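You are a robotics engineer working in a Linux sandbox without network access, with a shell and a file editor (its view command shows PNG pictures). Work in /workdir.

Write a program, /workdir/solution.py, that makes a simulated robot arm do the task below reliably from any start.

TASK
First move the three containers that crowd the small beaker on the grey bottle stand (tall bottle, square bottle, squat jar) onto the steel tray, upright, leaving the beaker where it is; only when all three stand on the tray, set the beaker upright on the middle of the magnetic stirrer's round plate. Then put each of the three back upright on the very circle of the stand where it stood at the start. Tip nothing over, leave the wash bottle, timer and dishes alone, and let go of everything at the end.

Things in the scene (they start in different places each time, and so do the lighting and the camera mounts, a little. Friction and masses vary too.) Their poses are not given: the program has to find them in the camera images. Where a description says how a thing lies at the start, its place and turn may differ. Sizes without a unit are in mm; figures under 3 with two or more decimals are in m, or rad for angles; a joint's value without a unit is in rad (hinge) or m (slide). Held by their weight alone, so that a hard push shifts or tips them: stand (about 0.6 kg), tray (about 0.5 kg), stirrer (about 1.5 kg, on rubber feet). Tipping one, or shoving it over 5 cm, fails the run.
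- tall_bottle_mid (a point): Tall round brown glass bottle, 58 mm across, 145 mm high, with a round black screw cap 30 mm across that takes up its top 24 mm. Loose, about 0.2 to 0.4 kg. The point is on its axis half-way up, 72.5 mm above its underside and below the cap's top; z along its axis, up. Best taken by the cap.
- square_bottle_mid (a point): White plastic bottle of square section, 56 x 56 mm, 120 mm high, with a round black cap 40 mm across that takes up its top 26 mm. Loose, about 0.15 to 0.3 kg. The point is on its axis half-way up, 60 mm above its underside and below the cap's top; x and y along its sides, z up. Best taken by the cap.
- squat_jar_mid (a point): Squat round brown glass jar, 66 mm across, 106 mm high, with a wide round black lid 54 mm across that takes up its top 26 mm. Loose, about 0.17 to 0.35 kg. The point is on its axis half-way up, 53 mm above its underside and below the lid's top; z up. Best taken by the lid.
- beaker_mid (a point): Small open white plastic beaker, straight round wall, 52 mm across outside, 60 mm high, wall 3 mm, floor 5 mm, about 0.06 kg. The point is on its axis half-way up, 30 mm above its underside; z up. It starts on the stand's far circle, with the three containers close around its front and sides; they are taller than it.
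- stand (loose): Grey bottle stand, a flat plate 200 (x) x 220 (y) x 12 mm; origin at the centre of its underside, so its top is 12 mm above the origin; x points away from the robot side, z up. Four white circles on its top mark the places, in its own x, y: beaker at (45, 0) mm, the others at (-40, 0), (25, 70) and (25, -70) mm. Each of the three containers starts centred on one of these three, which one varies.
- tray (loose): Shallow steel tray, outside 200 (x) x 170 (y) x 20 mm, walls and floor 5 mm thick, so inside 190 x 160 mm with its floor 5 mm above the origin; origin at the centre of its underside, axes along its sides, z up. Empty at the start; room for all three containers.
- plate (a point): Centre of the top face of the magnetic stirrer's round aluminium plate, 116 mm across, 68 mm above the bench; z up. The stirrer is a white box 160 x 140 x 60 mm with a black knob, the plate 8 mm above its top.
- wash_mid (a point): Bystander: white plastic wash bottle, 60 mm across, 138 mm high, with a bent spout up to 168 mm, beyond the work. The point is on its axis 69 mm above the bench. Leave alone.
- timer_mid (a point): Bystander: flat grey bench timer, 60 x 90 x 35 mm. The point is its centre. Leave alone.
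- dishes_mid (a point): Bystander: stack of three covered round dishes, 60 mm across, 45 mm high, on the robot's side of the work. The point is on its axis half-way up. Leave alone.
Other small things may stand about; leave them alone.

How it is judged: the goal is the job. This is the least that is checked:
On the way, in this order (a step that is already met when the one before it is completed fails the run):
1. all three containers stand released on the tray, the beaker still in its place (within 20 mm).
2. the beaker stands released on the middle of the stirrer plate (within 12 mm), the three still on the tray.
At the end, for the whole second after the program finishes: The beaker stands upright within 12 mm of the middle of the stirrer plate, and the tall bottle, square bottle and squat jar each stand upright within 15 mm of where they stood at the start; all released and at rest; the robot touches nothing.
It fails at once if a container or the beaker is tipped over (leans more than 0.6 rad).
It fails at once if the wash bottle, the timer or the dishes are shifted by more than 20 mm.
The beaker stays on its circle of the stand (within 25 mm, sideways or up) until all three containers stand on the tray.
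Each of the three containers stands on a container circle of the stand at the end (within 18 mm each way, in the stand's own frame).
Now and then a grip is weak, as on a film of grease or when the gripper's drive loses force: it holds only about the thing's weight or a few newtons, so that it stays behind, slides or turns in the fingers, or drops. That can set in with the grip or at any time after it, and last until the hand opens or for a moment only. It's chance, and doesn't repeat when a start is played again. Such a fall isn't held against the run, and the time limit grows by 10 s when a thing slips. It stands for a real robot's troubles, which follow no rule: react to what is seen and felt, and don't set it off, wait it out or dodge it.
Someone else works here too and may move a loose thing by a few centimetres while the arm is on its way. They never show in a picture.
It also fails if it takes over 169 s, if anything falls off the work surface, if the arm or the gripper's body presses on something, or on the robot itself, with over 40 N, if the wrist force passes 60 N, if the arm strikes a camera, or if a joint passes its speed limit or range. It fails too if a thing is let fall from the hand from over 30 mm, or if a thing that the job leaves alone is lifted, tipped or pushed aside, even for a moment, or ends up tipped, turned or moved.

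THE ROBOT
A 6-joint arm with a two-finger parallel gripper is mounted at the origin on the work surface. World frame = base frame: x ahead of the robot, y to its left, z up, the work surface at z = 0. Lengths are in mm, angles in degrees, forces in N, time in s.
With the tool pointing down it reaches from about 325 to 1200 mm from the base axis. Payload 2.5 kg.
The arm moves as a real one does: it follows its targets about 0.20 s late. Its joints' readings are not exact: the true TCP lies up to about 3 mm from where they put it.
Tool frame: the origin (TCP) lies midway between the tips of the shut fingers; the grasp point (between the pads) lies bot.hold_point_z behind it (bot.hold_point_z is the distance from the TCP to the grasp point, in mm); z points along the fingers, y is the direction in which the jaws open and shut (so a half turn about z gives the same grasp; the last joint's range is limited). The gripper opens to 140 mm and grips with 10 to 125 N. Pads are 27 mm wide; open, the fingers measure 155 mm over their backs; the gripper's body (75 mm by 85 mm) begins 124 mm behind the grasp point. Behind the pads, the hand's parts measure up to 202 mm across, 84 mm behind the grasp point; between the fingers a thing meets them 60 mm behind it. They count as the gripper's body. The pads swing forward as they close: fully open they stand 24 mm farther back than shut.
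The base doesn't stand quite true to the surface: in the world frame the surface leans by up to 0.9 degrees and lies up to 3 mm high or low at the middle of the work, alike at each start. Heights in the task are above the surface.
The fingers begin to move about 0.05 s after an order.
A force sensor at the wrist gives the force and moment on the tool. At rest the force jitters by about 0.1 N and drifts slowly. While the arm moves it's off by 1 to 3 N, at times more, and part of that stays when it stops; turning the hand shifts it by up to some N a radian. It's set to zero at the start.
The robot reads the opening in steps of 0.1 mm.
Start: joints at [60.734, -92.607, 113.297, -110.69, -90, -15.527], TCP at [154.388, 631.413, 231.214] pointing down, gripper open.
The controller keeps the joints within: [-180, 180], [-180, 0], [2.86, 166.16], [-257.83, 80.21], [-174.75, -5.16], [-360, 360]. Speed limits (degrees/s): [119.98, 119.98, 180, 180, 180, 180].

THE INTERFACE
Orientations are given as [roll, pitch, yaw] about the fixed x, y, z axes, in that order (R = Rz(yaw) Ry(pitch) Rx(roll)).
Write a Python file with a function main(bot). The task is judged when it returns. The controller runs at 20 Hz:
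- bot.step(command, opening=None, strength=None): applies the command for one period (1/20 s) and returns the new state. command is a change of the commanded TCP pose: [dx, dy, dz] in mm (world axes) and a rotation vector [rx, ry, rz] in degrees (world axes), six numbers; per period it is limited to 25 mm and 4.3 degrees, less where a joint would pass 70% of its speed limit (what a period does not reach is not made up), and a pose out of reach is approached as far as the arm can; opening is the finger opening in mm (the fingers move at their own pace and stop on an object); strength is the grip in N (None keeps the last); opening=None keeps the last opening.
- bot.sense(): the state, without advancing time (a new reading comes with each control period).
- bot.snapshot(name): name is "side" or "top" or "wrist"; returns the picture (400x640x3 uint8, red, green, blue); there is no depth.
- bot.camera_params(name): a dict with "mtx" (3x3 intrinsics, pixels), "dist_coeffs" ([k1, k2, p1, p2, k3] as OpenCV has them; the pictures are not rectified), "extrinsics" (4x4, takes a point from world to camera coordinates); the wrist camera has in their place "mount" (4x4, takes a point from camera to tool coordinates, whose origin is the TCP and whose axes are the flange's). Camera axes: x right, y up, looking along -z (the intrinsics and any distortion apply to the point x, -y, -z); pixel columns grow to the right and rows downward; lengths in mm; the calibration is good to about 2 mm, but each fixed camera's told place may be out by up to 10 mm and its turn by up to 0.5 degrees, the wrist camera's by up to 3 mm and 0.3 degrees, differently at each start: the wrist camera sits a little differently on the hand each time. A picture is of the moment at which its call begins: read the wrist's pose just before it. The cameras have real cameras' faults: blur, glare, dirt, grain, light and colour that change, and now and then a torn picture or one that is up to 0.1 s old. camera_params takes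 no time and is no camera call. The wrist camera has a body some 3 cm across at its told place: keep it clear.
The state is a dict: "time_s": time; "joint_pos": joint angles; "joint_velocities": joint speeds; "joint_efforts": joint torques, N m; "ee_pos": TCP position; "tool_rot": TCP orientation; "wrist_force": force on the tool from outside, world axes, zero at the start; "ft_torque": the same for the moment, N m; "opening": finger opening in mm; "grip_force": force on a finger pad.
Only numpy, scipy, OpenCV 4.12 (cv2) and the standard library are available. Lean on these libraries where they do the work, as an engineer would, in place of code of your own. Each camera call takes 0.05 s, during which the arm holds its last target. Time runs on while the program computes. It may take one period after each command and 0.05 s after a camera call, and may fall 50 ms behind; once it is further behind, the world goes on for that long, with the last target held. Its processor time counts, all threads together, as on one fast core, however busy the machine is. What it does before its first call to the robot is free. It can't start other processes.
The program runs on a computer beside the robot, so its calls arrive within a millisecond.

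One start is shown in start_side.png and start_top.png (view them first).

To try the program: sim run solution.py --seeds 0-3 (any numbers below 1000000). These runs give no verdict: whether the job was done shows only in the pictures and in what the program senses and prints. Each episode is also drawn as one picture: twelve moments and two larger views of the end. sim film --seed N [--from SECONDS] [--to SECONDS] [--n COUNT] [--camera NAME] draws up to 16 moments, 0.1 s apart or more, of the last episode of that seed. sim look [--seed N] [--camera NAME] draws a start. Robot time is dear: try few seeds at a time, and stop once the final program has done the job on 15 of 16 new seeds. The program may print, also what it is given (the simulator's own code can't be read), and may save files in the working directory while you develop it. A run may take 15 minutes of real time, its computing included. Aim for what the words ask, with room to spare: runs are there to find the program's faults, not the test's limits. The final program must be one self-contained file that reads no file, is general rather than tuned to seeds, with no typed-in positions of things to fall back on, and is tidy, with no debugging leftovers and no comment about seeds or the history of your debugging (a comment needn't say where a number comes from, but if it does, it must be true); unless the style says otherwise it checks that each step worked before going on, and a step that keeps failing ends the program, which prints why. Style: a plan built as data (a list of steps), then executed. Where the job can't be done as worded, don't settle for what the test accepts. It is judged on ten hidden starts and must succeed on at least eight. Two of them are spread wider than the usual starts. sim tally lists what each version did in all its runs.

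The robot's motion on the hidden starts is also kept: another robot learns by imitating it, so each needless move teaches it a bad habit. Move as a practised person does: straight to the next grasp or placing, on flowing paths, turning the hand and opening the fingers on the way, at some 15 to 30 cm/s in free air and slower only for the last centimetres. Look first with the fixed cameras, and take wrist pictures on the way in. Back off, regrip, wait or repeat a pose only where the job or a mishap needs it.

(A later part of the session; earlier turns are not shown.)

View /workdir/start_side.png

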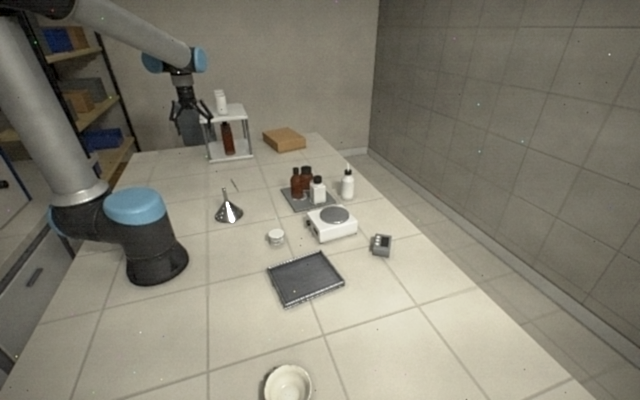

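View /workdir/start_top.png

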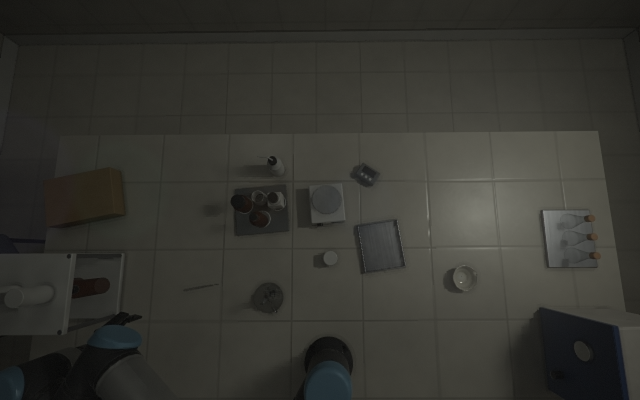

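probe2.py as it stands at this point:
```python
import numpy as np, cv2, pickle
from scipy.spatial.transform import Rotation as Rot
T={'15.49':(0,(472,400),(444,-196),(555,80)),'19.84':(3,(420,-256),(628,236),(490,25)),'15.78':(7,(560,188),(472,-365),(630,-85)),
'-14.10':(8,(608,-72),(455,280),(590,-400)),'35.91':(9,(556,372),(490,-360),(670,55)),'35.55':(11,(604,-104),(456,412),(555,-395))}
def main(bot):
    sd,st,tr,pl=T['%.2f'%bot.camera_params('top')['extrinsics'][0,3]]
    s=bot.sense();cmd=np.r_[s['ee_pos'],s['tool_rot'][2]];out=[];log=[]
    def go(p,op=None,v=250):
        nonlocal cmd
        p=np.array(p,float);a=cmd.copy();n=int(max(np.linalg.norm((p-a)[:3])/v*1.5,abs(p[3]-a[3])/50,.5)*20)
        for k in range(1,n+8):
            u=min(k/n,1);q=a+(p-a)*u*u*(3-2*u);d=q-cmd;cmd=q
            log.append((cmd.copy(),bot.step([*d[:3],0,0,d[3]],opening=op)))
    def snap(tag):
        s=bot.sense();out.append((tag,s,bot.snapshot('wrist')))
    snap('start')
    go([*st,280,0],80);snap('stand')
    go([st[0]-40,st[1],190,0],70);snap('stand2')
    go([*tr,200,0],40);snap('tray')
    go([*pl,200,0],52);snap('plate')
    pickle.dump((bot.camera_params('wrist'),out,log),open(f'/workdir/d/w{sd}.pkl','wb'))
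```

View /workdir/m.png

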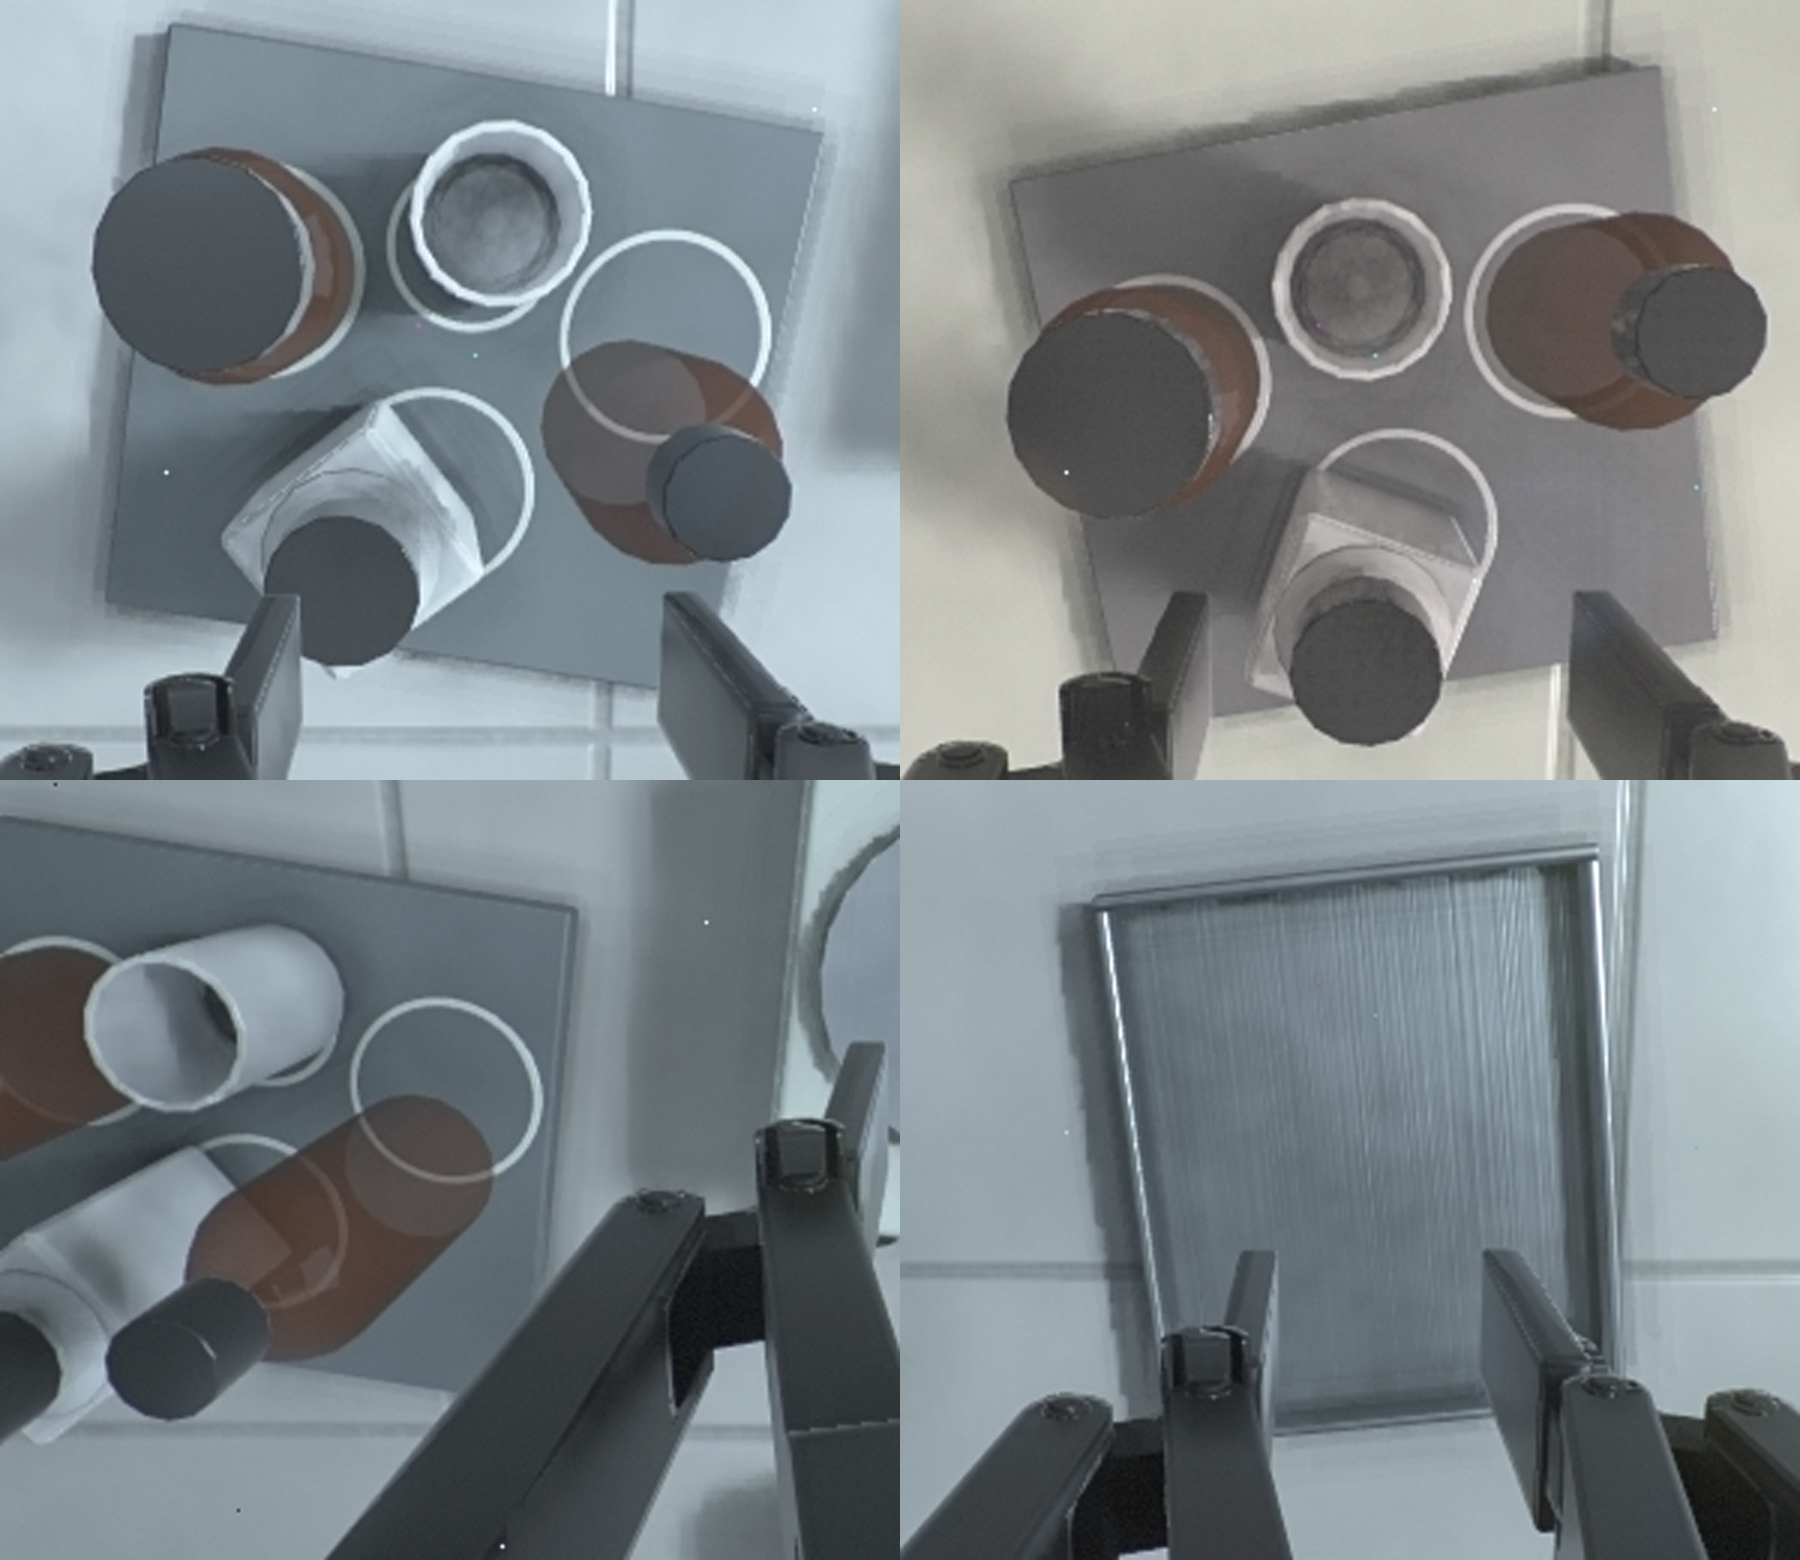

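```bash
cd /workdir; cat > probe3.py <<'E'
import numpy as np, cv2, pickle
T={'15.49':(0,[(380,600),(760,400),(750,0),(740,-420),(420,-330),(350,150)]),'41.18':(1,[(400,560),(740,400),(690,30),(740,-400),(330,-180),(420,130)])}
def main(bot):
    np.set_printoptions(precision=2,suppress=True)
    sd,pts=T['%.2f'%bot.camera_params('top')['extrinsics'][0,3]]
    s=bot.sense();cmd=np.r_[s['ee_pos'],s['tool_rot'][2]]
    def go(p,op=None,v=350):
        nonlocal cmd
        p=np.array(p,float);a=cmd.copy();n=int(max(np.linalg.norm((p-a)[:3])/v*1.5,abs(p[3]-a[3])/50,.5)*20)
        for k in range(1,n+3):
            u=min(k/n,1);q=a+(p-a)*u*u*(3-2*u);d=q-cmd;cmd=q
            bot.step([*d[:3],0,0,d[3]],opening=op)
    for i,p in enumerate(pts):
        go([*p,220,0],0);go([*p,14,0])
        for k in range(8):s=bot.step([0]*6)
        f0=s['wrist_force'][2];tr=[]
        for k in range(70):
            s=bot.step([0,0,-.5,0,0,0]);cmd[2]-=.5;tr.append((cmd[2],s['ee_pos'][2],s['wrist_force'][2]-f0))
            if tr[-1][2]>3:break
        print(p,np.array(tr[-2:]).ravel())
        d=s['ee_pos'][2]-cmd[2];cmd[2]+=d
        for k in range(6):
            s=bot.step([0,0,d*(k==0),0,0,0]);tr.append((cmd[2],s['ee_pos'][2],s['wrist_force'][2]-f0))
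        if i==0:print(np.array(tr[-10:]))
        go([*p,220,0])
E
sim run probe3.py --seeds 0,1; python3 - <<'E'
import pickle,cv2,numpy as np
r=[]
for i in range(12):
    I=pickle.load(open(f'd/s{i}.pkl','rb'))['wrist'][1][0]
    r.append(cv2.resize(np.hstack([I[220:300,160:230],I[220:300,460:530]]),None,fx=4,fy=4,interpolation=cv2.INTER_CUBIC))
cv2.imwrite('m.png',np.vstack([np.hstack(r[i*3:i*3+3]) for i in range(4)])[...,::-1])
p,o,l=pickle.load(open(f'd/w3.pkl','rb'))
for c,s in l:
    if 8.6<s['time_s']<9.3:print(s['time_s'],s['ee_pos'])
E
```

View /workdir/m.png

```text
seed 0: stopped at 35.13 s: the force at the wrist passed 60 N (35.13 s)
  peaks (forces smoothed over 0.04 s; joint_speed as a share of its limit): {'wrist_N': 60.71, 'joint_speed': 0.38}
  printed:
    (380, 600) [-5.5  -3.64 -0.06 -6.   -4.13 10.33]
    [[-4.5  -2.64 -0.15]
     [-5.   -3.14 -0.11]
     [-5.5  -3.64 -0.06]
     [-6.   -4.13 10.33]
     [-4.13 -4.25 25.8 ]
     [-4.13 -4.21 21.38]
     [-4.13 -4.16 12.75]
     [-4.13 -4.12  8.07]
     [-4.13 -4.09  5.33]
     [-4.13 -4.08  4.  ]]
    (760, 400) [-2.   -0.13 -0.37 -2.5  -0.57  9.3 ]
    (750, 0) [ 0.    1.86  0.46 -0.5   1.47 13.12]
    (740, -420) [ 3.    4.86  0.02  2.5   4.56 17.24]
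    (420, -330) [ 0.    1.86  0.16 -0.5   1.36  3.65]
    (350, 150) [-4.5  -2.64  1.36 -5.   -2.87 61.5 ]
seed 1: stopped at 34.92 s: the force at the wrist passed 60 N (34.92 s)
  peaks (forces smoothed over 0.04 s; joint_speed as a share of its limit): {'wrist_N': 62.45, 'joint_speed': 0.48}
  printed:
    (400, 560) [-5.5  -3.64  0.77 -6.   -3.96 21.64]
    [[-4.5  -2.64  0.49]
     [-5.   -3.14  0.51]
     [-5.5  -3.64  0.77]
     [-6.   -3.96 21.64]
     [-3.96 -4.05 35.82]
     [-3.96 -4.   29.26]
     [-3.96 -3.92 18.2 ]
     [-3.96 -3.89 12.87]
     [-3.96 -3.86  9.19]
     [-3.96 -3.86  7.2 ]]
    (740, 400) [-2.   -0.13 -0.02 -2.5  -0.64  4.43]
    (690, 30) [-0.5   1.36  0.19 -1.    0.85  4.71]
    (740, -400) [3.   4.86 0.08 2.5  4.42 6.61]
    (330, -180) [-2.   -0.14  0.09 -2.5  -0.65  4.13]
    (420, 130) [-3.5  -1.64 -0.28 -4.   -2.09 28.59]
seed 0 drawn, picture: /workdir/pics/film_19_0.png
seed 1 drawn, picture: /workdir/pics/film_19_1.png
2 run
8.65 [489.47755907 -40.77543427 194.5303493 ]
8.7 [495.05860984 -29.72797181 194.77175359]
8.75 [500.6605279  -18.63377598 195.01167225]
8.8 [506.25403731  -7.52851158 195.24776317]
8.85 [511.85805051   3.57174089 195.49411151]
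8.9 [517.43605841  14.66119599 195.73604262]
8.95 [522.99409491  25.70417882 195.96986754]
9.0 [528.51973538  36.67957369 196.20496399]
9.05 [533.99532218  47.57696413 196.43362076]
9.1 [539.41326588  58.37079429 196.66323132]
9.15 [544.76962074  69.03748248 196.88214907]
9.2 [550.05013199  79.55256044 197.1042714 ]
9.25 [555.23757861  89.90055332 197.31497884]
```

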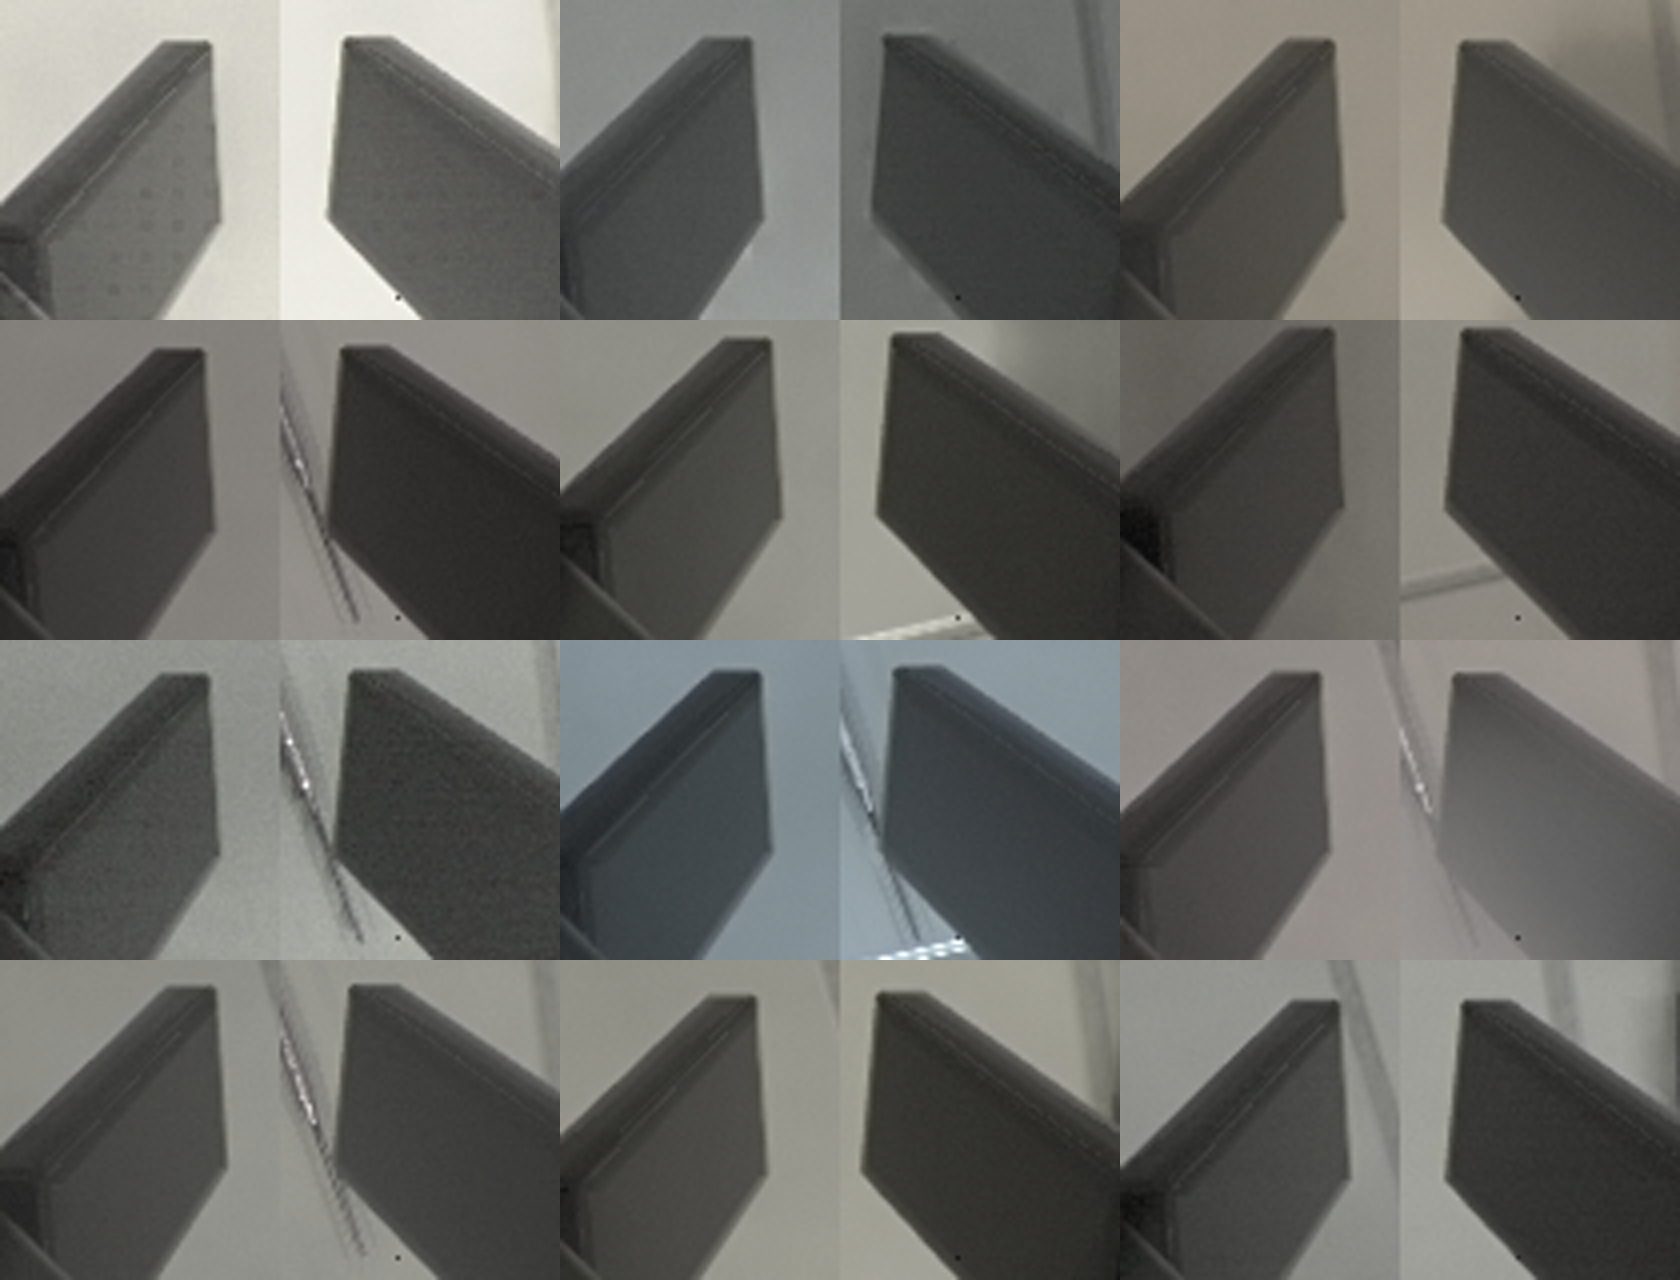

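```bash
cd /workdir; python3 - <<'E'
import numpy as np
D=np.array([(380,600,-4.05),(760,400,-.5),(750,0,1.6),(740,-420,4.75),(420,-330,1.4),(350,150,-2.7),(400,560,-3.8),(740,400,-.6),(690,30,.9),(740,-400,4.47),(330,-180,-.6),(420,130,-1.9)])
A=np.c_[D[:,:2],np.ones(12)];c=np.linalg.lstsq(A,D[:,2])[0];print(c,(A@c-D[:,2]).round(2))
E
cat > p1_vision.py <<'E'
"""Clear three containers off a stand, set the beaker on the stirrer, put the containers back.

Things are found by fitting their known outlines to the edges in a picture: first with the two
fixed cameras, then with the wrist camera on the way in to each grasp and placing.

Lengths are in mm, angles in degrees, times in s. A pose is [x, y, z, yaw] in the bench frame,
whose z = 0 is the work surface; a thing's z is that of its underside.
"""
import itertools
from collections import namedtuple

import cv2
import numpy as np
from scipy.optimize import least_squares
from scipy.spatial.transform import Rotation


class Failure(Exception):
    """The job cannot go on."""


# ---------------------------------------------------------------------------------- geometry

def transform(rotation, origin):
    matrix = np.eye(4)
    matrix[:3, :3], matrix[:3, 3] = rotation.as_matrix(), origin
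    return matrix


# The work surface in the robot's base frame, measured by touching it with the fingertips.
BENCH = transform(Rotation.from_rotvec([-0.0058, -0.0094, 0.0]), [0.0, 0.0, -4.9])


def turned(points, yaw):
    """Points (2D or 3D) turned about the vertical."""
    points = np.array(points, float)
    c, s = np.cos(np.radians(yaw)), np.sin(np.radians(yaw))
    points[..., :2] = points[..., :2] @ [[c, s], [-s, c]]
    return points


def placed(points, pose):
    """Points (2D or 3D) taken from the frame of a pose to the bench frame."""
    points = turned(points, pose[3])
    return points + pose[:points.shape[-1]]


def relative(xy, pose):
    """A place on the bench in the frame of a pose."""
    return turned(xy[:2] - pose[:2], -pose[3])


def apart(a, b):
    return float(np.hypot(a[0] - b[0], a[1] - b[1]))


def rings(*profile, at=(0, 0)):
    """Points on level circles, each given as (radius, height)."""
    a = np.linspace(0, 2 * np.pi, 32, endpoint=False)
    return np.vstack([np.c_[at[0] + r * np.cos(a), at[1] + r * np.sin(a), np.full(32, z)]
                      for r, z in profile])


def corners(xs, ys, zs):
    return np.array(list(itertools.product(xs, ys, zs)), float)


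def slab(length, width, *heights, x=0):
    return corners((x - length / 2, x + length / 2), (-width / 2, width / 2), heights)


# ------------------------------------------------------------------------------------ things

# How an outline looks from inside to outside: weights on the rise in brightness and in redness,
# and whether the sign of that rise counts.
DARK, LIGHT, EITHER = (1, 0, 1), (-1, 0, 1), (1, 0, 0)
BROWN, CAP_ON_BROWN = (0.4, -1.5, 1), (1, 1.5, 1)

# A convex part: its points, the look of its outline, how many places of the outline are
# examined, and whether it hides the parts listed after it.
Part = namedtuple("Part", "points look count hides", defaults=(False,))

CIRCLES = np.array([(-40.0, 0.0), (25.0, 70.0), (25.0, -70.0)])
BEAKER_CIRCLE = np.array([45.0, 0.0])

SHAPES = {
    "tall bottle": [
        Part(rings((15, 145)), EITHER, 16),
        Part(rings((15, 121), (15, 145)), CAP_ON_BROWN, 32, True),
        Part(rings((29, 0), (29, 100), (25, 111), (15, 120)), BROWN, 40)],
    "square bottle": [
        Part(rings((20, 120)), DARK, 24),
        Part(rings((20, 94), (20, 120)), DARK, 40)],
    "squat jar": [
        Part(rings((27, 106)), EITHER, 16),
        Part(rings((27, 80), (27, 106)), CAP_ON_BROWN, 36, True),
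        Part(rings((33, 0), (33, 70), (27, 80)), BROWN, 36)],
    "beaker": [
        Part(rings((26, 60)), LIGHT, 32),
        Part(rings((23, 60)), DARK, 24),
        Part(rings((26, 0), (26, 60)), LIGHT, 24)],
    "stand": [Part(slab(200, 220, 0, 12), DARK, 64)] + [
        Part(rings((radius, 12), at=centre), look, 14)
        for centre in CIRCLES for radius, look in ((34, DARK), (37, LIGHT))],
    "tray": [
        Part(slab(200, 170, 0, 20), DARK, 64),
        Part(slab(190, 160, 20), EITHER, 24)],
    "stirrer": [
        Part(rings((58, 68)), EITHER, 48),
        Part(slab(160, 140, 60, x=-10), EITHER, 40)],
    "wash bottle": [
        Part(rings((16, 116), (16, 138)), DARK, 24, True),
        Part(rings((30, 0), (30, 100), (16, 116)), EITHER, 24)],
}
E
cat > p2_view.py <<'E'


# ------------------------------------------------------------------------------------ vision

# A fitted pose, the share of the visible outline that lies on edges, and the share that is visible.
Fit = namedtuple("Fit", "pose quality visible")
Outline = namedtuple("Outline", "points pixels normals looks")
NO_FIT = Fit(None, 0.0, 0.0)


class View:
    """One picture with its camera; finds shapes in it."""

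    def __init__(self, picture, params, camera_pose, blur=0.8):
        self.matrix, self.distortion = params["mtx"], params["dist_coeffs"]
        self.to_camera = np.diag([1.0, -1.0, -1.0, 1.0]) @ np.linalg.inv(camera_pose)
        self.eye = camera_pose[:3, 3]
        logs = cv2.log(cv2.GaussianBlur(picture.astype(np.float32), (0, 0), blur) + 6)
        tones = cv2.transform(logs, np.float32([[0.33, 0.34, 0.33], [1, -0.5, -0.5]]))
        self.slopes = cv2.merge([cv2.Sobel(tones, -1, 1, 0, scale=1 / 8),
                                 cv2.Sobel(tones, -1, 0, 1, scale=1 / 8)])
        self.faint = max(0.02, 3 * float(np.median(np.abs(self.slopes[::8, ::8, 0]))))
        self.hide([])

    def project(self, points):
        """Pixels of bench points, in an array of any shape."""
        q = points @ self.to_camera[:3, :3].T + self.to_camera[:3, 3]
        xy = q[..., :2] / np.maximum(q[..., 2:], 20)
        k1, k2, _, _, k3 = self.distortion
        r2 = np.minimum((xy * xy).sum(-1, keepdims=True), 1.2)
        xy = xy * (1 + r2 * (k1 + r2 * (k2 + r2 * k3)))
        return xy * self.matrix.diagonal()[:2] + self.matrix[:2, 2]

    def hide(self, solids):
        """Ignore the parts of the picture that these convex solids cover."""
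        mask = np.pad(np.ones(np.subtract(self.slopes.shape[:2], 6), np.uint8), 3)
        for solid in solids:
            hull = cv2.convexHull(np.rint(self.project(solid)).astype(np.int32))
            cv2.fillConvexPoly(mask, hull, 0)
        self.mask = cv2.erode(mask, np.ones((3, 3), np.uint8))
        self.open_slopes = cv2.copyTo(self.slopes, self.mask)

    def outline(self, shape, pose):
        """Evenly spaced places on the outline of a shape, with their outward normals."""
        found, covers = [], []
        for part in shape:
            points = placed(part.points, pose)
            pixels = self.project(points).astype(np.float32)
            loop = cv2.convexHull(pixels, returnPoints=False).ravel()
            loop = np.r_[loop, loop[0]]
            sides = np.diff(pixels[loop], axis=0)
            lengths = np.linalg.norm(sides, axis=1) + 1e-6
            ends = np.cumsum(lengths)
            along = (np.arange(part.count) + 0.5) / part.count * ends[-1]
            side = np.searchsorted(ends, along)
            share = ((ends[side] - along) / lengths[side])[:, None]
            spots = points[loop[side]] * share + points[loop[side + 1]] * (1 - share)
            at = self.project(spots)
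            normals = sides[side][:, ::-1] * (1, -1) / lengths[side, None]
            keep = [all(cv2.pointPolygonTest(cover, tuple(p), True) < -1.5 for cover in covers)
                    for p in at]
            found.append([a[keep] for a in (spots, at, normals, np.tile(part.look, (part.count, 1)))])
            if part.hides:
                covers.append(pixels[loop])
        return Outline(*(np.vstack(column) for column in zip(*found)))

    def edges(self, outline, pixels):
        """Strength and clearness (-1 to 1) of the expected edge at pixels[place, trial]."""
        slopes = cv2.remap(self.open_slopes, pixels.astype(np.float32), None, cv2.INTER_LINEAR)
        (nx, ny), (bright, red, signed) = outline.normals.T, outline.looks.T
        weights = np.array([[bright * nx, red * nx, bright * ny, red * ny],
                            [-bright * ny, -red * ny, bright * nx, red * nx]], np.float32)
        both = slopes @ weights.transpose(2, 1, 0)
        across, along = both[..., 0], both[..., 1]
        across = np.where(signed[:, None] > 0, across, np.abs(across))
        return across, across * np.abs(across) / (across ** 2 + 4 * along ** 2 + self.faint ** 2)

    def motion(self, outline, pose):
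        """Pixels that each place moves per unit of x, y, z and yaw: [place, pixel axis, unit]."""
        moved = [outline.points + step for step in np.eye(3)]
        moved.append(turned(outline.points - pose[:3], 1.0) + pose[:3])
        return np.stack([self.project(points) - outline.pixels for points in moved], -1)

    def search(self, shape, pose, reach, turns=(0,), stride=2.0):
        """The best (score, pose) on a grid around a pose; the stride is in pixels."""
        best = (-1.0, pose)
        for turn in turns:
            trial = pose + (0, 0, 0, turn)
            outline = self.outline(shape, trial)
            motion = self.motion(outline, trial)[..., :2]
            count = int(np.ceil(reach * np.linalg.norm(motion.mean(0), 2) / stride))
            axis = np.linspace(-reach, reach, 2 * count + 1)
            shifts = np.dstack(np.meshgrid(axis, axis)).reshape(-1, 2).astype(np.float32)
            pixels = shifts @ motion.transpose(0, 2, 1).astype(np.float32)
            pixels += outline.pixels[:, None].astype(np.float32)
            scores = self.edges(outline, pixels)[1].mean(0)
            if scores.max() > best[0]:
                best = (float(scores.max()), trial + (*shifts[scores.argmax()], 0, 0))
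        return best

    def refine(self, shape, pose, free):
        """Pull a shape onto the nearest edges by changing the free entries of its pose."""
        pose, free = pose.copy(), list(free)
        for span in (4.0, 2.5, 1.5):
            outline = self.outline(shape, pose)
            offsets = np.arange(-span, span + 0.1, 0.25)
            strength, clearness = self.edges(
                outline, outline.pixels[:, None] + outline.normals[:, None] * offsets[:, None])
            merit = np.maximum(strength, 0) * np.maximum(clearness, 0)
            peak = (merit * (1 - 0.5 * (offsets / span) ** 2)).argmax(1)
            weight = np.maximum(clearness[np.arange(len(peak)), peak], 0)
            if (weight > 0.3).sum() < 8:
                return NO_FIT
            near = merit * (np.abs(offsets - offsets[peak, None]) < 1.1)
            gaps = near @ offsets / (near.sum(1) + 1e-9)
            rates = np.einsum("pa,pau->pu", outline.normals, self.motion(outline, pose))[:, free]
            rates, gaps = rates * weight[:, None], gaps * weight
            pose[free] += least_squares(lambda d: rates @ d - gaps, np.zeros(len(free)),
                                        lambda d: rates.copy(), loss="cauchy", f_scale=span / 4,
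                                        max_nfev=6).x
        return self.judge(shape, pose)

    def judge(self, shape, pose):
        outline = self.outline(shape, pose)
        pixels = outline.pixels[:, None] + outline.normals[:, None] * np.c_[[-0.7, 0, 0.7]]
        seen = cv2.remap(self.mask, outline.pixels[:, None].astype(np.float32), None,
                         cv2.INTER_NEAREST).ravel() > 0
        if not seen.any():
            return NO_FIT
        clearness = np.maximum(self.edges(outline, pixels)[1].max(1), 0)
        return Fit(pose, float(clearness[seen].mean()), float(seen.mean()))

    def find(self, name, pose, reach, turns=(0,), stride=2.0):
        free = (0, 1, 3) if name in ("stand", "tray", "stirrer") else (0, 1)
        return self.refine(SHAPES[name], self.search(SHAPES[name], pose, reach, turns, stride)[1], free)


def fixed_view(params, pictures):
    return View(np.median(pictures, axis=0), params,
                np.linalg.inv(params["extrinsics"] @ BENCH), blur=0.6)


def tool_frame(state):
    """Tool to bench."""
    turn = Rotation.from_euler("xyz", state["tool_rot"], degrees=True)
    return np.linalg.inv(BENCH) @ transform(turn, state["ee_pos"])
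E
cat > t_util.py <<'E'
import pickle,time
exec(open('p1_vision.py').read());exec(open('p2_view.py').read())
cv2.setNumThreads(1);np.set_printoptions(precision=1,suppress=True,linewidth=200)
def draw(img,view,items,k=3,crop=None):
    o=cv2.resize(img,None,fx=k,fy=k,interpolation=cv2.INTER_CUBIC)
    for sh,p in items:
        if p is None: continue
        ol=view.outline(SHAPES[sh] if isinstance(sh,str) else sh,p)
        for q in ol.pixels: cv2.circle(o,tuple(np.rint((q+.5)*k-.5).astype(int)),1,(0,255,0),-1)
    if crop: o=o[crop[1]*k:crop[3]*k,crop[0]*k:crop[2]*k]
    return o
E
cat > t1.py <<'E'
exec(open('t_util.py').read())
G={3:((420,-256,0),(628,236,-4),(490,25,0),(0,2,1)),7:((560,188,-8),(472,-365,5),(630,-85,-5),(2,0,1)),8:((608,-72,8),(455,280,0),(590,-400,-5),(0,1,2)),9:((556,372,8),(490,-360,8),(670,55,-10),(2,0,1))}
rows=[]
for sd,(st,tr,pl,perm) in G.items():
    p,o,l=pickle.load(open(f'd/w{sd}.pkl','rb'));row=[]
    for tag,s,I in o[1:]:
        t=time.time();v=View(I,p,tool_frame(s)@p['mount']);t1=time.time()-t;it=[]
        def F(n,g,r,turns=(0,)):
            t=time.time();f=v.find(n,np.array(g,float),r,turns,2.5);print(sd,tag,n,f.pose,'%.2f %.2f %dms'%(f.quality,f.visible,1e3*(time.time()-t)));it.append((n,f.pose));return f.pose
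        if tag.startswith('stand'):
            S=F('stand',(*st[:2],0,st[2]),25,(-3,0,3))
            for n,c in zip(('tall bottle','square bottle','squat jar','beaker'),[*CIRCLES[list(perm)],BEAKER_CIRCLE]):
                q=F(n,(*placed(c,S),12,0),40);print('        off',relative(q,S)-c)
        if tag=='tray':F('tray',(*tr[:2],0,tr[2]),40,(-4,0,4))
        if tag=='plate':F('stirrer',(*pl[:2],0,pl[2]),30,(-5,0,5))
        if tag!='stand':row.append(draw(I,v,it,3,(190,30,460,300)))
    rows.append(np.hstack(row))
print(t1)
cv2.imwrite('m.png',np.vstack(rows[:2])[...,::-1]);cv2.imwrite('m2.png',np.vstack(rows[2:])[...,::-1])
E
python3 t1.py
```

View /workdir/m.png

```text
[ 0.00804834 -0.00588386 -4.13200324] [-0.55  0.13  0.3  -0.46 -0.21  0.5  -0.41  0.07  0.34 -0.29  0.18  0.38]
3 stand stand [ 416.5 -248.8    0.     3.4] 0.58 1.00 17ms
3 stand tall bottle [ 361.4 -270.5   12.     0. ] 0.85 1.00 9ms
        off [-16.3 -18.5]
3 stand square bottle [ 446.6 -318.3   12.     0. ] 0.91 1.00 6ms
        off [ 1.  -1.2]
3 stand squat jar [ 438.8 -178.    12.     0. ] 0.75 1.00 8ms
        off [ 1.4 -0.6]
3 stand beaker [ 462.  -247.6   12.     0. ] 0.82 1.00 7ms
        off [ 0.5 -1.4]
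3 stand2 stand [ 417.5 -248.9    0.     3.1] 0.54 1.00 17ms
3 stand2 tall bottle [ 361.8 -270.9   12.     0. ] 0.82 1.00 12ms
        off [-16.8 -19. ]
3 stand2 square bottle [ 447.3 -318.4   12.     0. ] 0.88 1.00 8ms
        off [ 1.  -1.1]
3 stand2 squat jar [ 439.7 -178.3   12.     0. ] 0.75 1.00 9ms
        off [ 1.  -0.7]
3 stand2 beaker [ 463.2 -247.7   12.     0. ] 0.88 1.00 9ms
        off [ 0.7 -1.2]
3 tray tray [612.9 257.8   0.   -5.7] 0.74 1.00 14ms
3 plate stirrer [488.3  34.7   0.    1.3] 0.75 1.00 12ms
7 stand stand [560.2 190.4   0.   -9.1] 0.65 1.00 15ms
7 stand tall bottle [545.4 130.5  12.    0. ] 0.87 1.00 8ms
        off [-30.2   8.5]
7 stand square bottle [516.9 219.2  12.    0. ] 0.87 1.00 6ms
        off [-7.3 21.6]
7 stand squat jar [596.4 255.6  12.    0. ] 0.84 1.00 7ms
        off [0.5 0.1]
7 stand beaker [611.8 176.5  12.    0. ] 0.95 1.00 8ms
        off [ 8.2 -5.6]
7 stand2 stand [560.9 191.    0.   -9.2] 0.63 1.00 19ms
7 stand2 tall bottle [545.4 129.7  12.    0. ] 0.79 1.00 11ms
        off [-30.5   7.1]
7 stand2 square bottle [517.6 220.2  12.    0. ] 0.76 1.00 8ms
        off [-7.5 22. ]
7 stand2 squat jar [598.  255.5  12.    0. ] 0.77 1.00 11ms
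        off [ 1.3 -0.4]
7 stand2 beaker [612.5 177.1  12.    0. ] 0.95 1.00 11ms
        off [ 8.2 -5.5]
7 tray tray [ 469.8 -366.9    0.     5.8] 0.82 1.00 15ms
7 plate stirrer [623.1 -87.1   0.   -7. ] 0.67 1.00 11ms
8 stand stand [602.8 -74.3   0.    9.6] 0.43 1.00 14ms
8 stand tall bottle [565.8 -80.1  12.    0. ] 0.85 1.00 7ms
        off [2.5 0.4]
8 stand square bottle [617.8  -0.   12.    0. ] 0.93 1.00 6ms
        off [2.1 0.8]
8 stand squat jar [ 640.9 -138.2   12.     0. ] 0.85 1.00 8ms
        off [1.9 0.6]
8 stand beaker [648.7 -66.1  12.    0. ] 0.74 1.00 8ms
        off [1.5 0.5]
8 stand2 stand [604.7 -74.3   0.    9.3] 0.45 1.00 19ms
8 stand2 tall bottle [566.  -79.6  12.    0. ] 0.86 1.00 11ms
        off [1. 1.]
8 stand2 square bottle [618.4   0.   12.    0. ] 0.95 1.00 9ms
        off [0.5 1.1]
8 stand2 squat jar [ 641.9 -138.    12.     0. ] 0.85 1.00 9ms
        off [1.5 1.1]
8 stand2 beaker [649.5 -66.2  12.    0. ] 0.72 1.00 8ms
        off [0.5 0.8]
8 tray tray [445.1 287.4   0.   -2.5] 0.79 1.00 13ms
8 plate stirrer [ 582.9 -398.9    0.    -7.2] 0.67 1.00 10ms
9 stand stand [541.9 364.7   0.    9.6] 0.50 1.00 14ms
9 stand tall bottle [579.4 300.   12.    0. ] 0.80 1.00 8ms
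        off [1.3 0. ]
9 stand square bottle [491.5 371.9  12.    0. ] 0.89 1.00 6ms
        off [-8.5 15.5]
9 stand squat jar [555.1 437.8  12.    0. ] 0.76 1.00 7ms
        off [ 0.2 -0. ]
9 stand beaker [587.  371.5  12.    0. ] 0.91 1.00 7ms
        off [ 0.6 -0.7]
9 stand2 stand [542.2 365.2   0.    9.4] 0.48 1.00 16ms
9 stand2 tall bottle [579.7 300.1  12.    0. ] 0.77 1.00 10ms
        off [ 1.3 -0.3]
9 stand2 square bottle [491.6 372.3  12.    0. ] 0.92 1.00 7ms
        off [-8.8 15.3]
9 stand2 squat jar [555.7 438.1  12.    0. ] 0.76 1.00 8ms
        off [ 0.2 -0.2]
9 stand2 beaker [587.3 371.9  12.    0. ] 0.94 1.00 7ms
        off [ 0.6 -0.7]
9 tray tray [ 481.9 -362.7    0.     7.4] 0.76 1.00 13ms
9 plate stirrer [655.6  55.8   0.  -14.7] 0.69 1.00 11ms
0.006836414337158203
```

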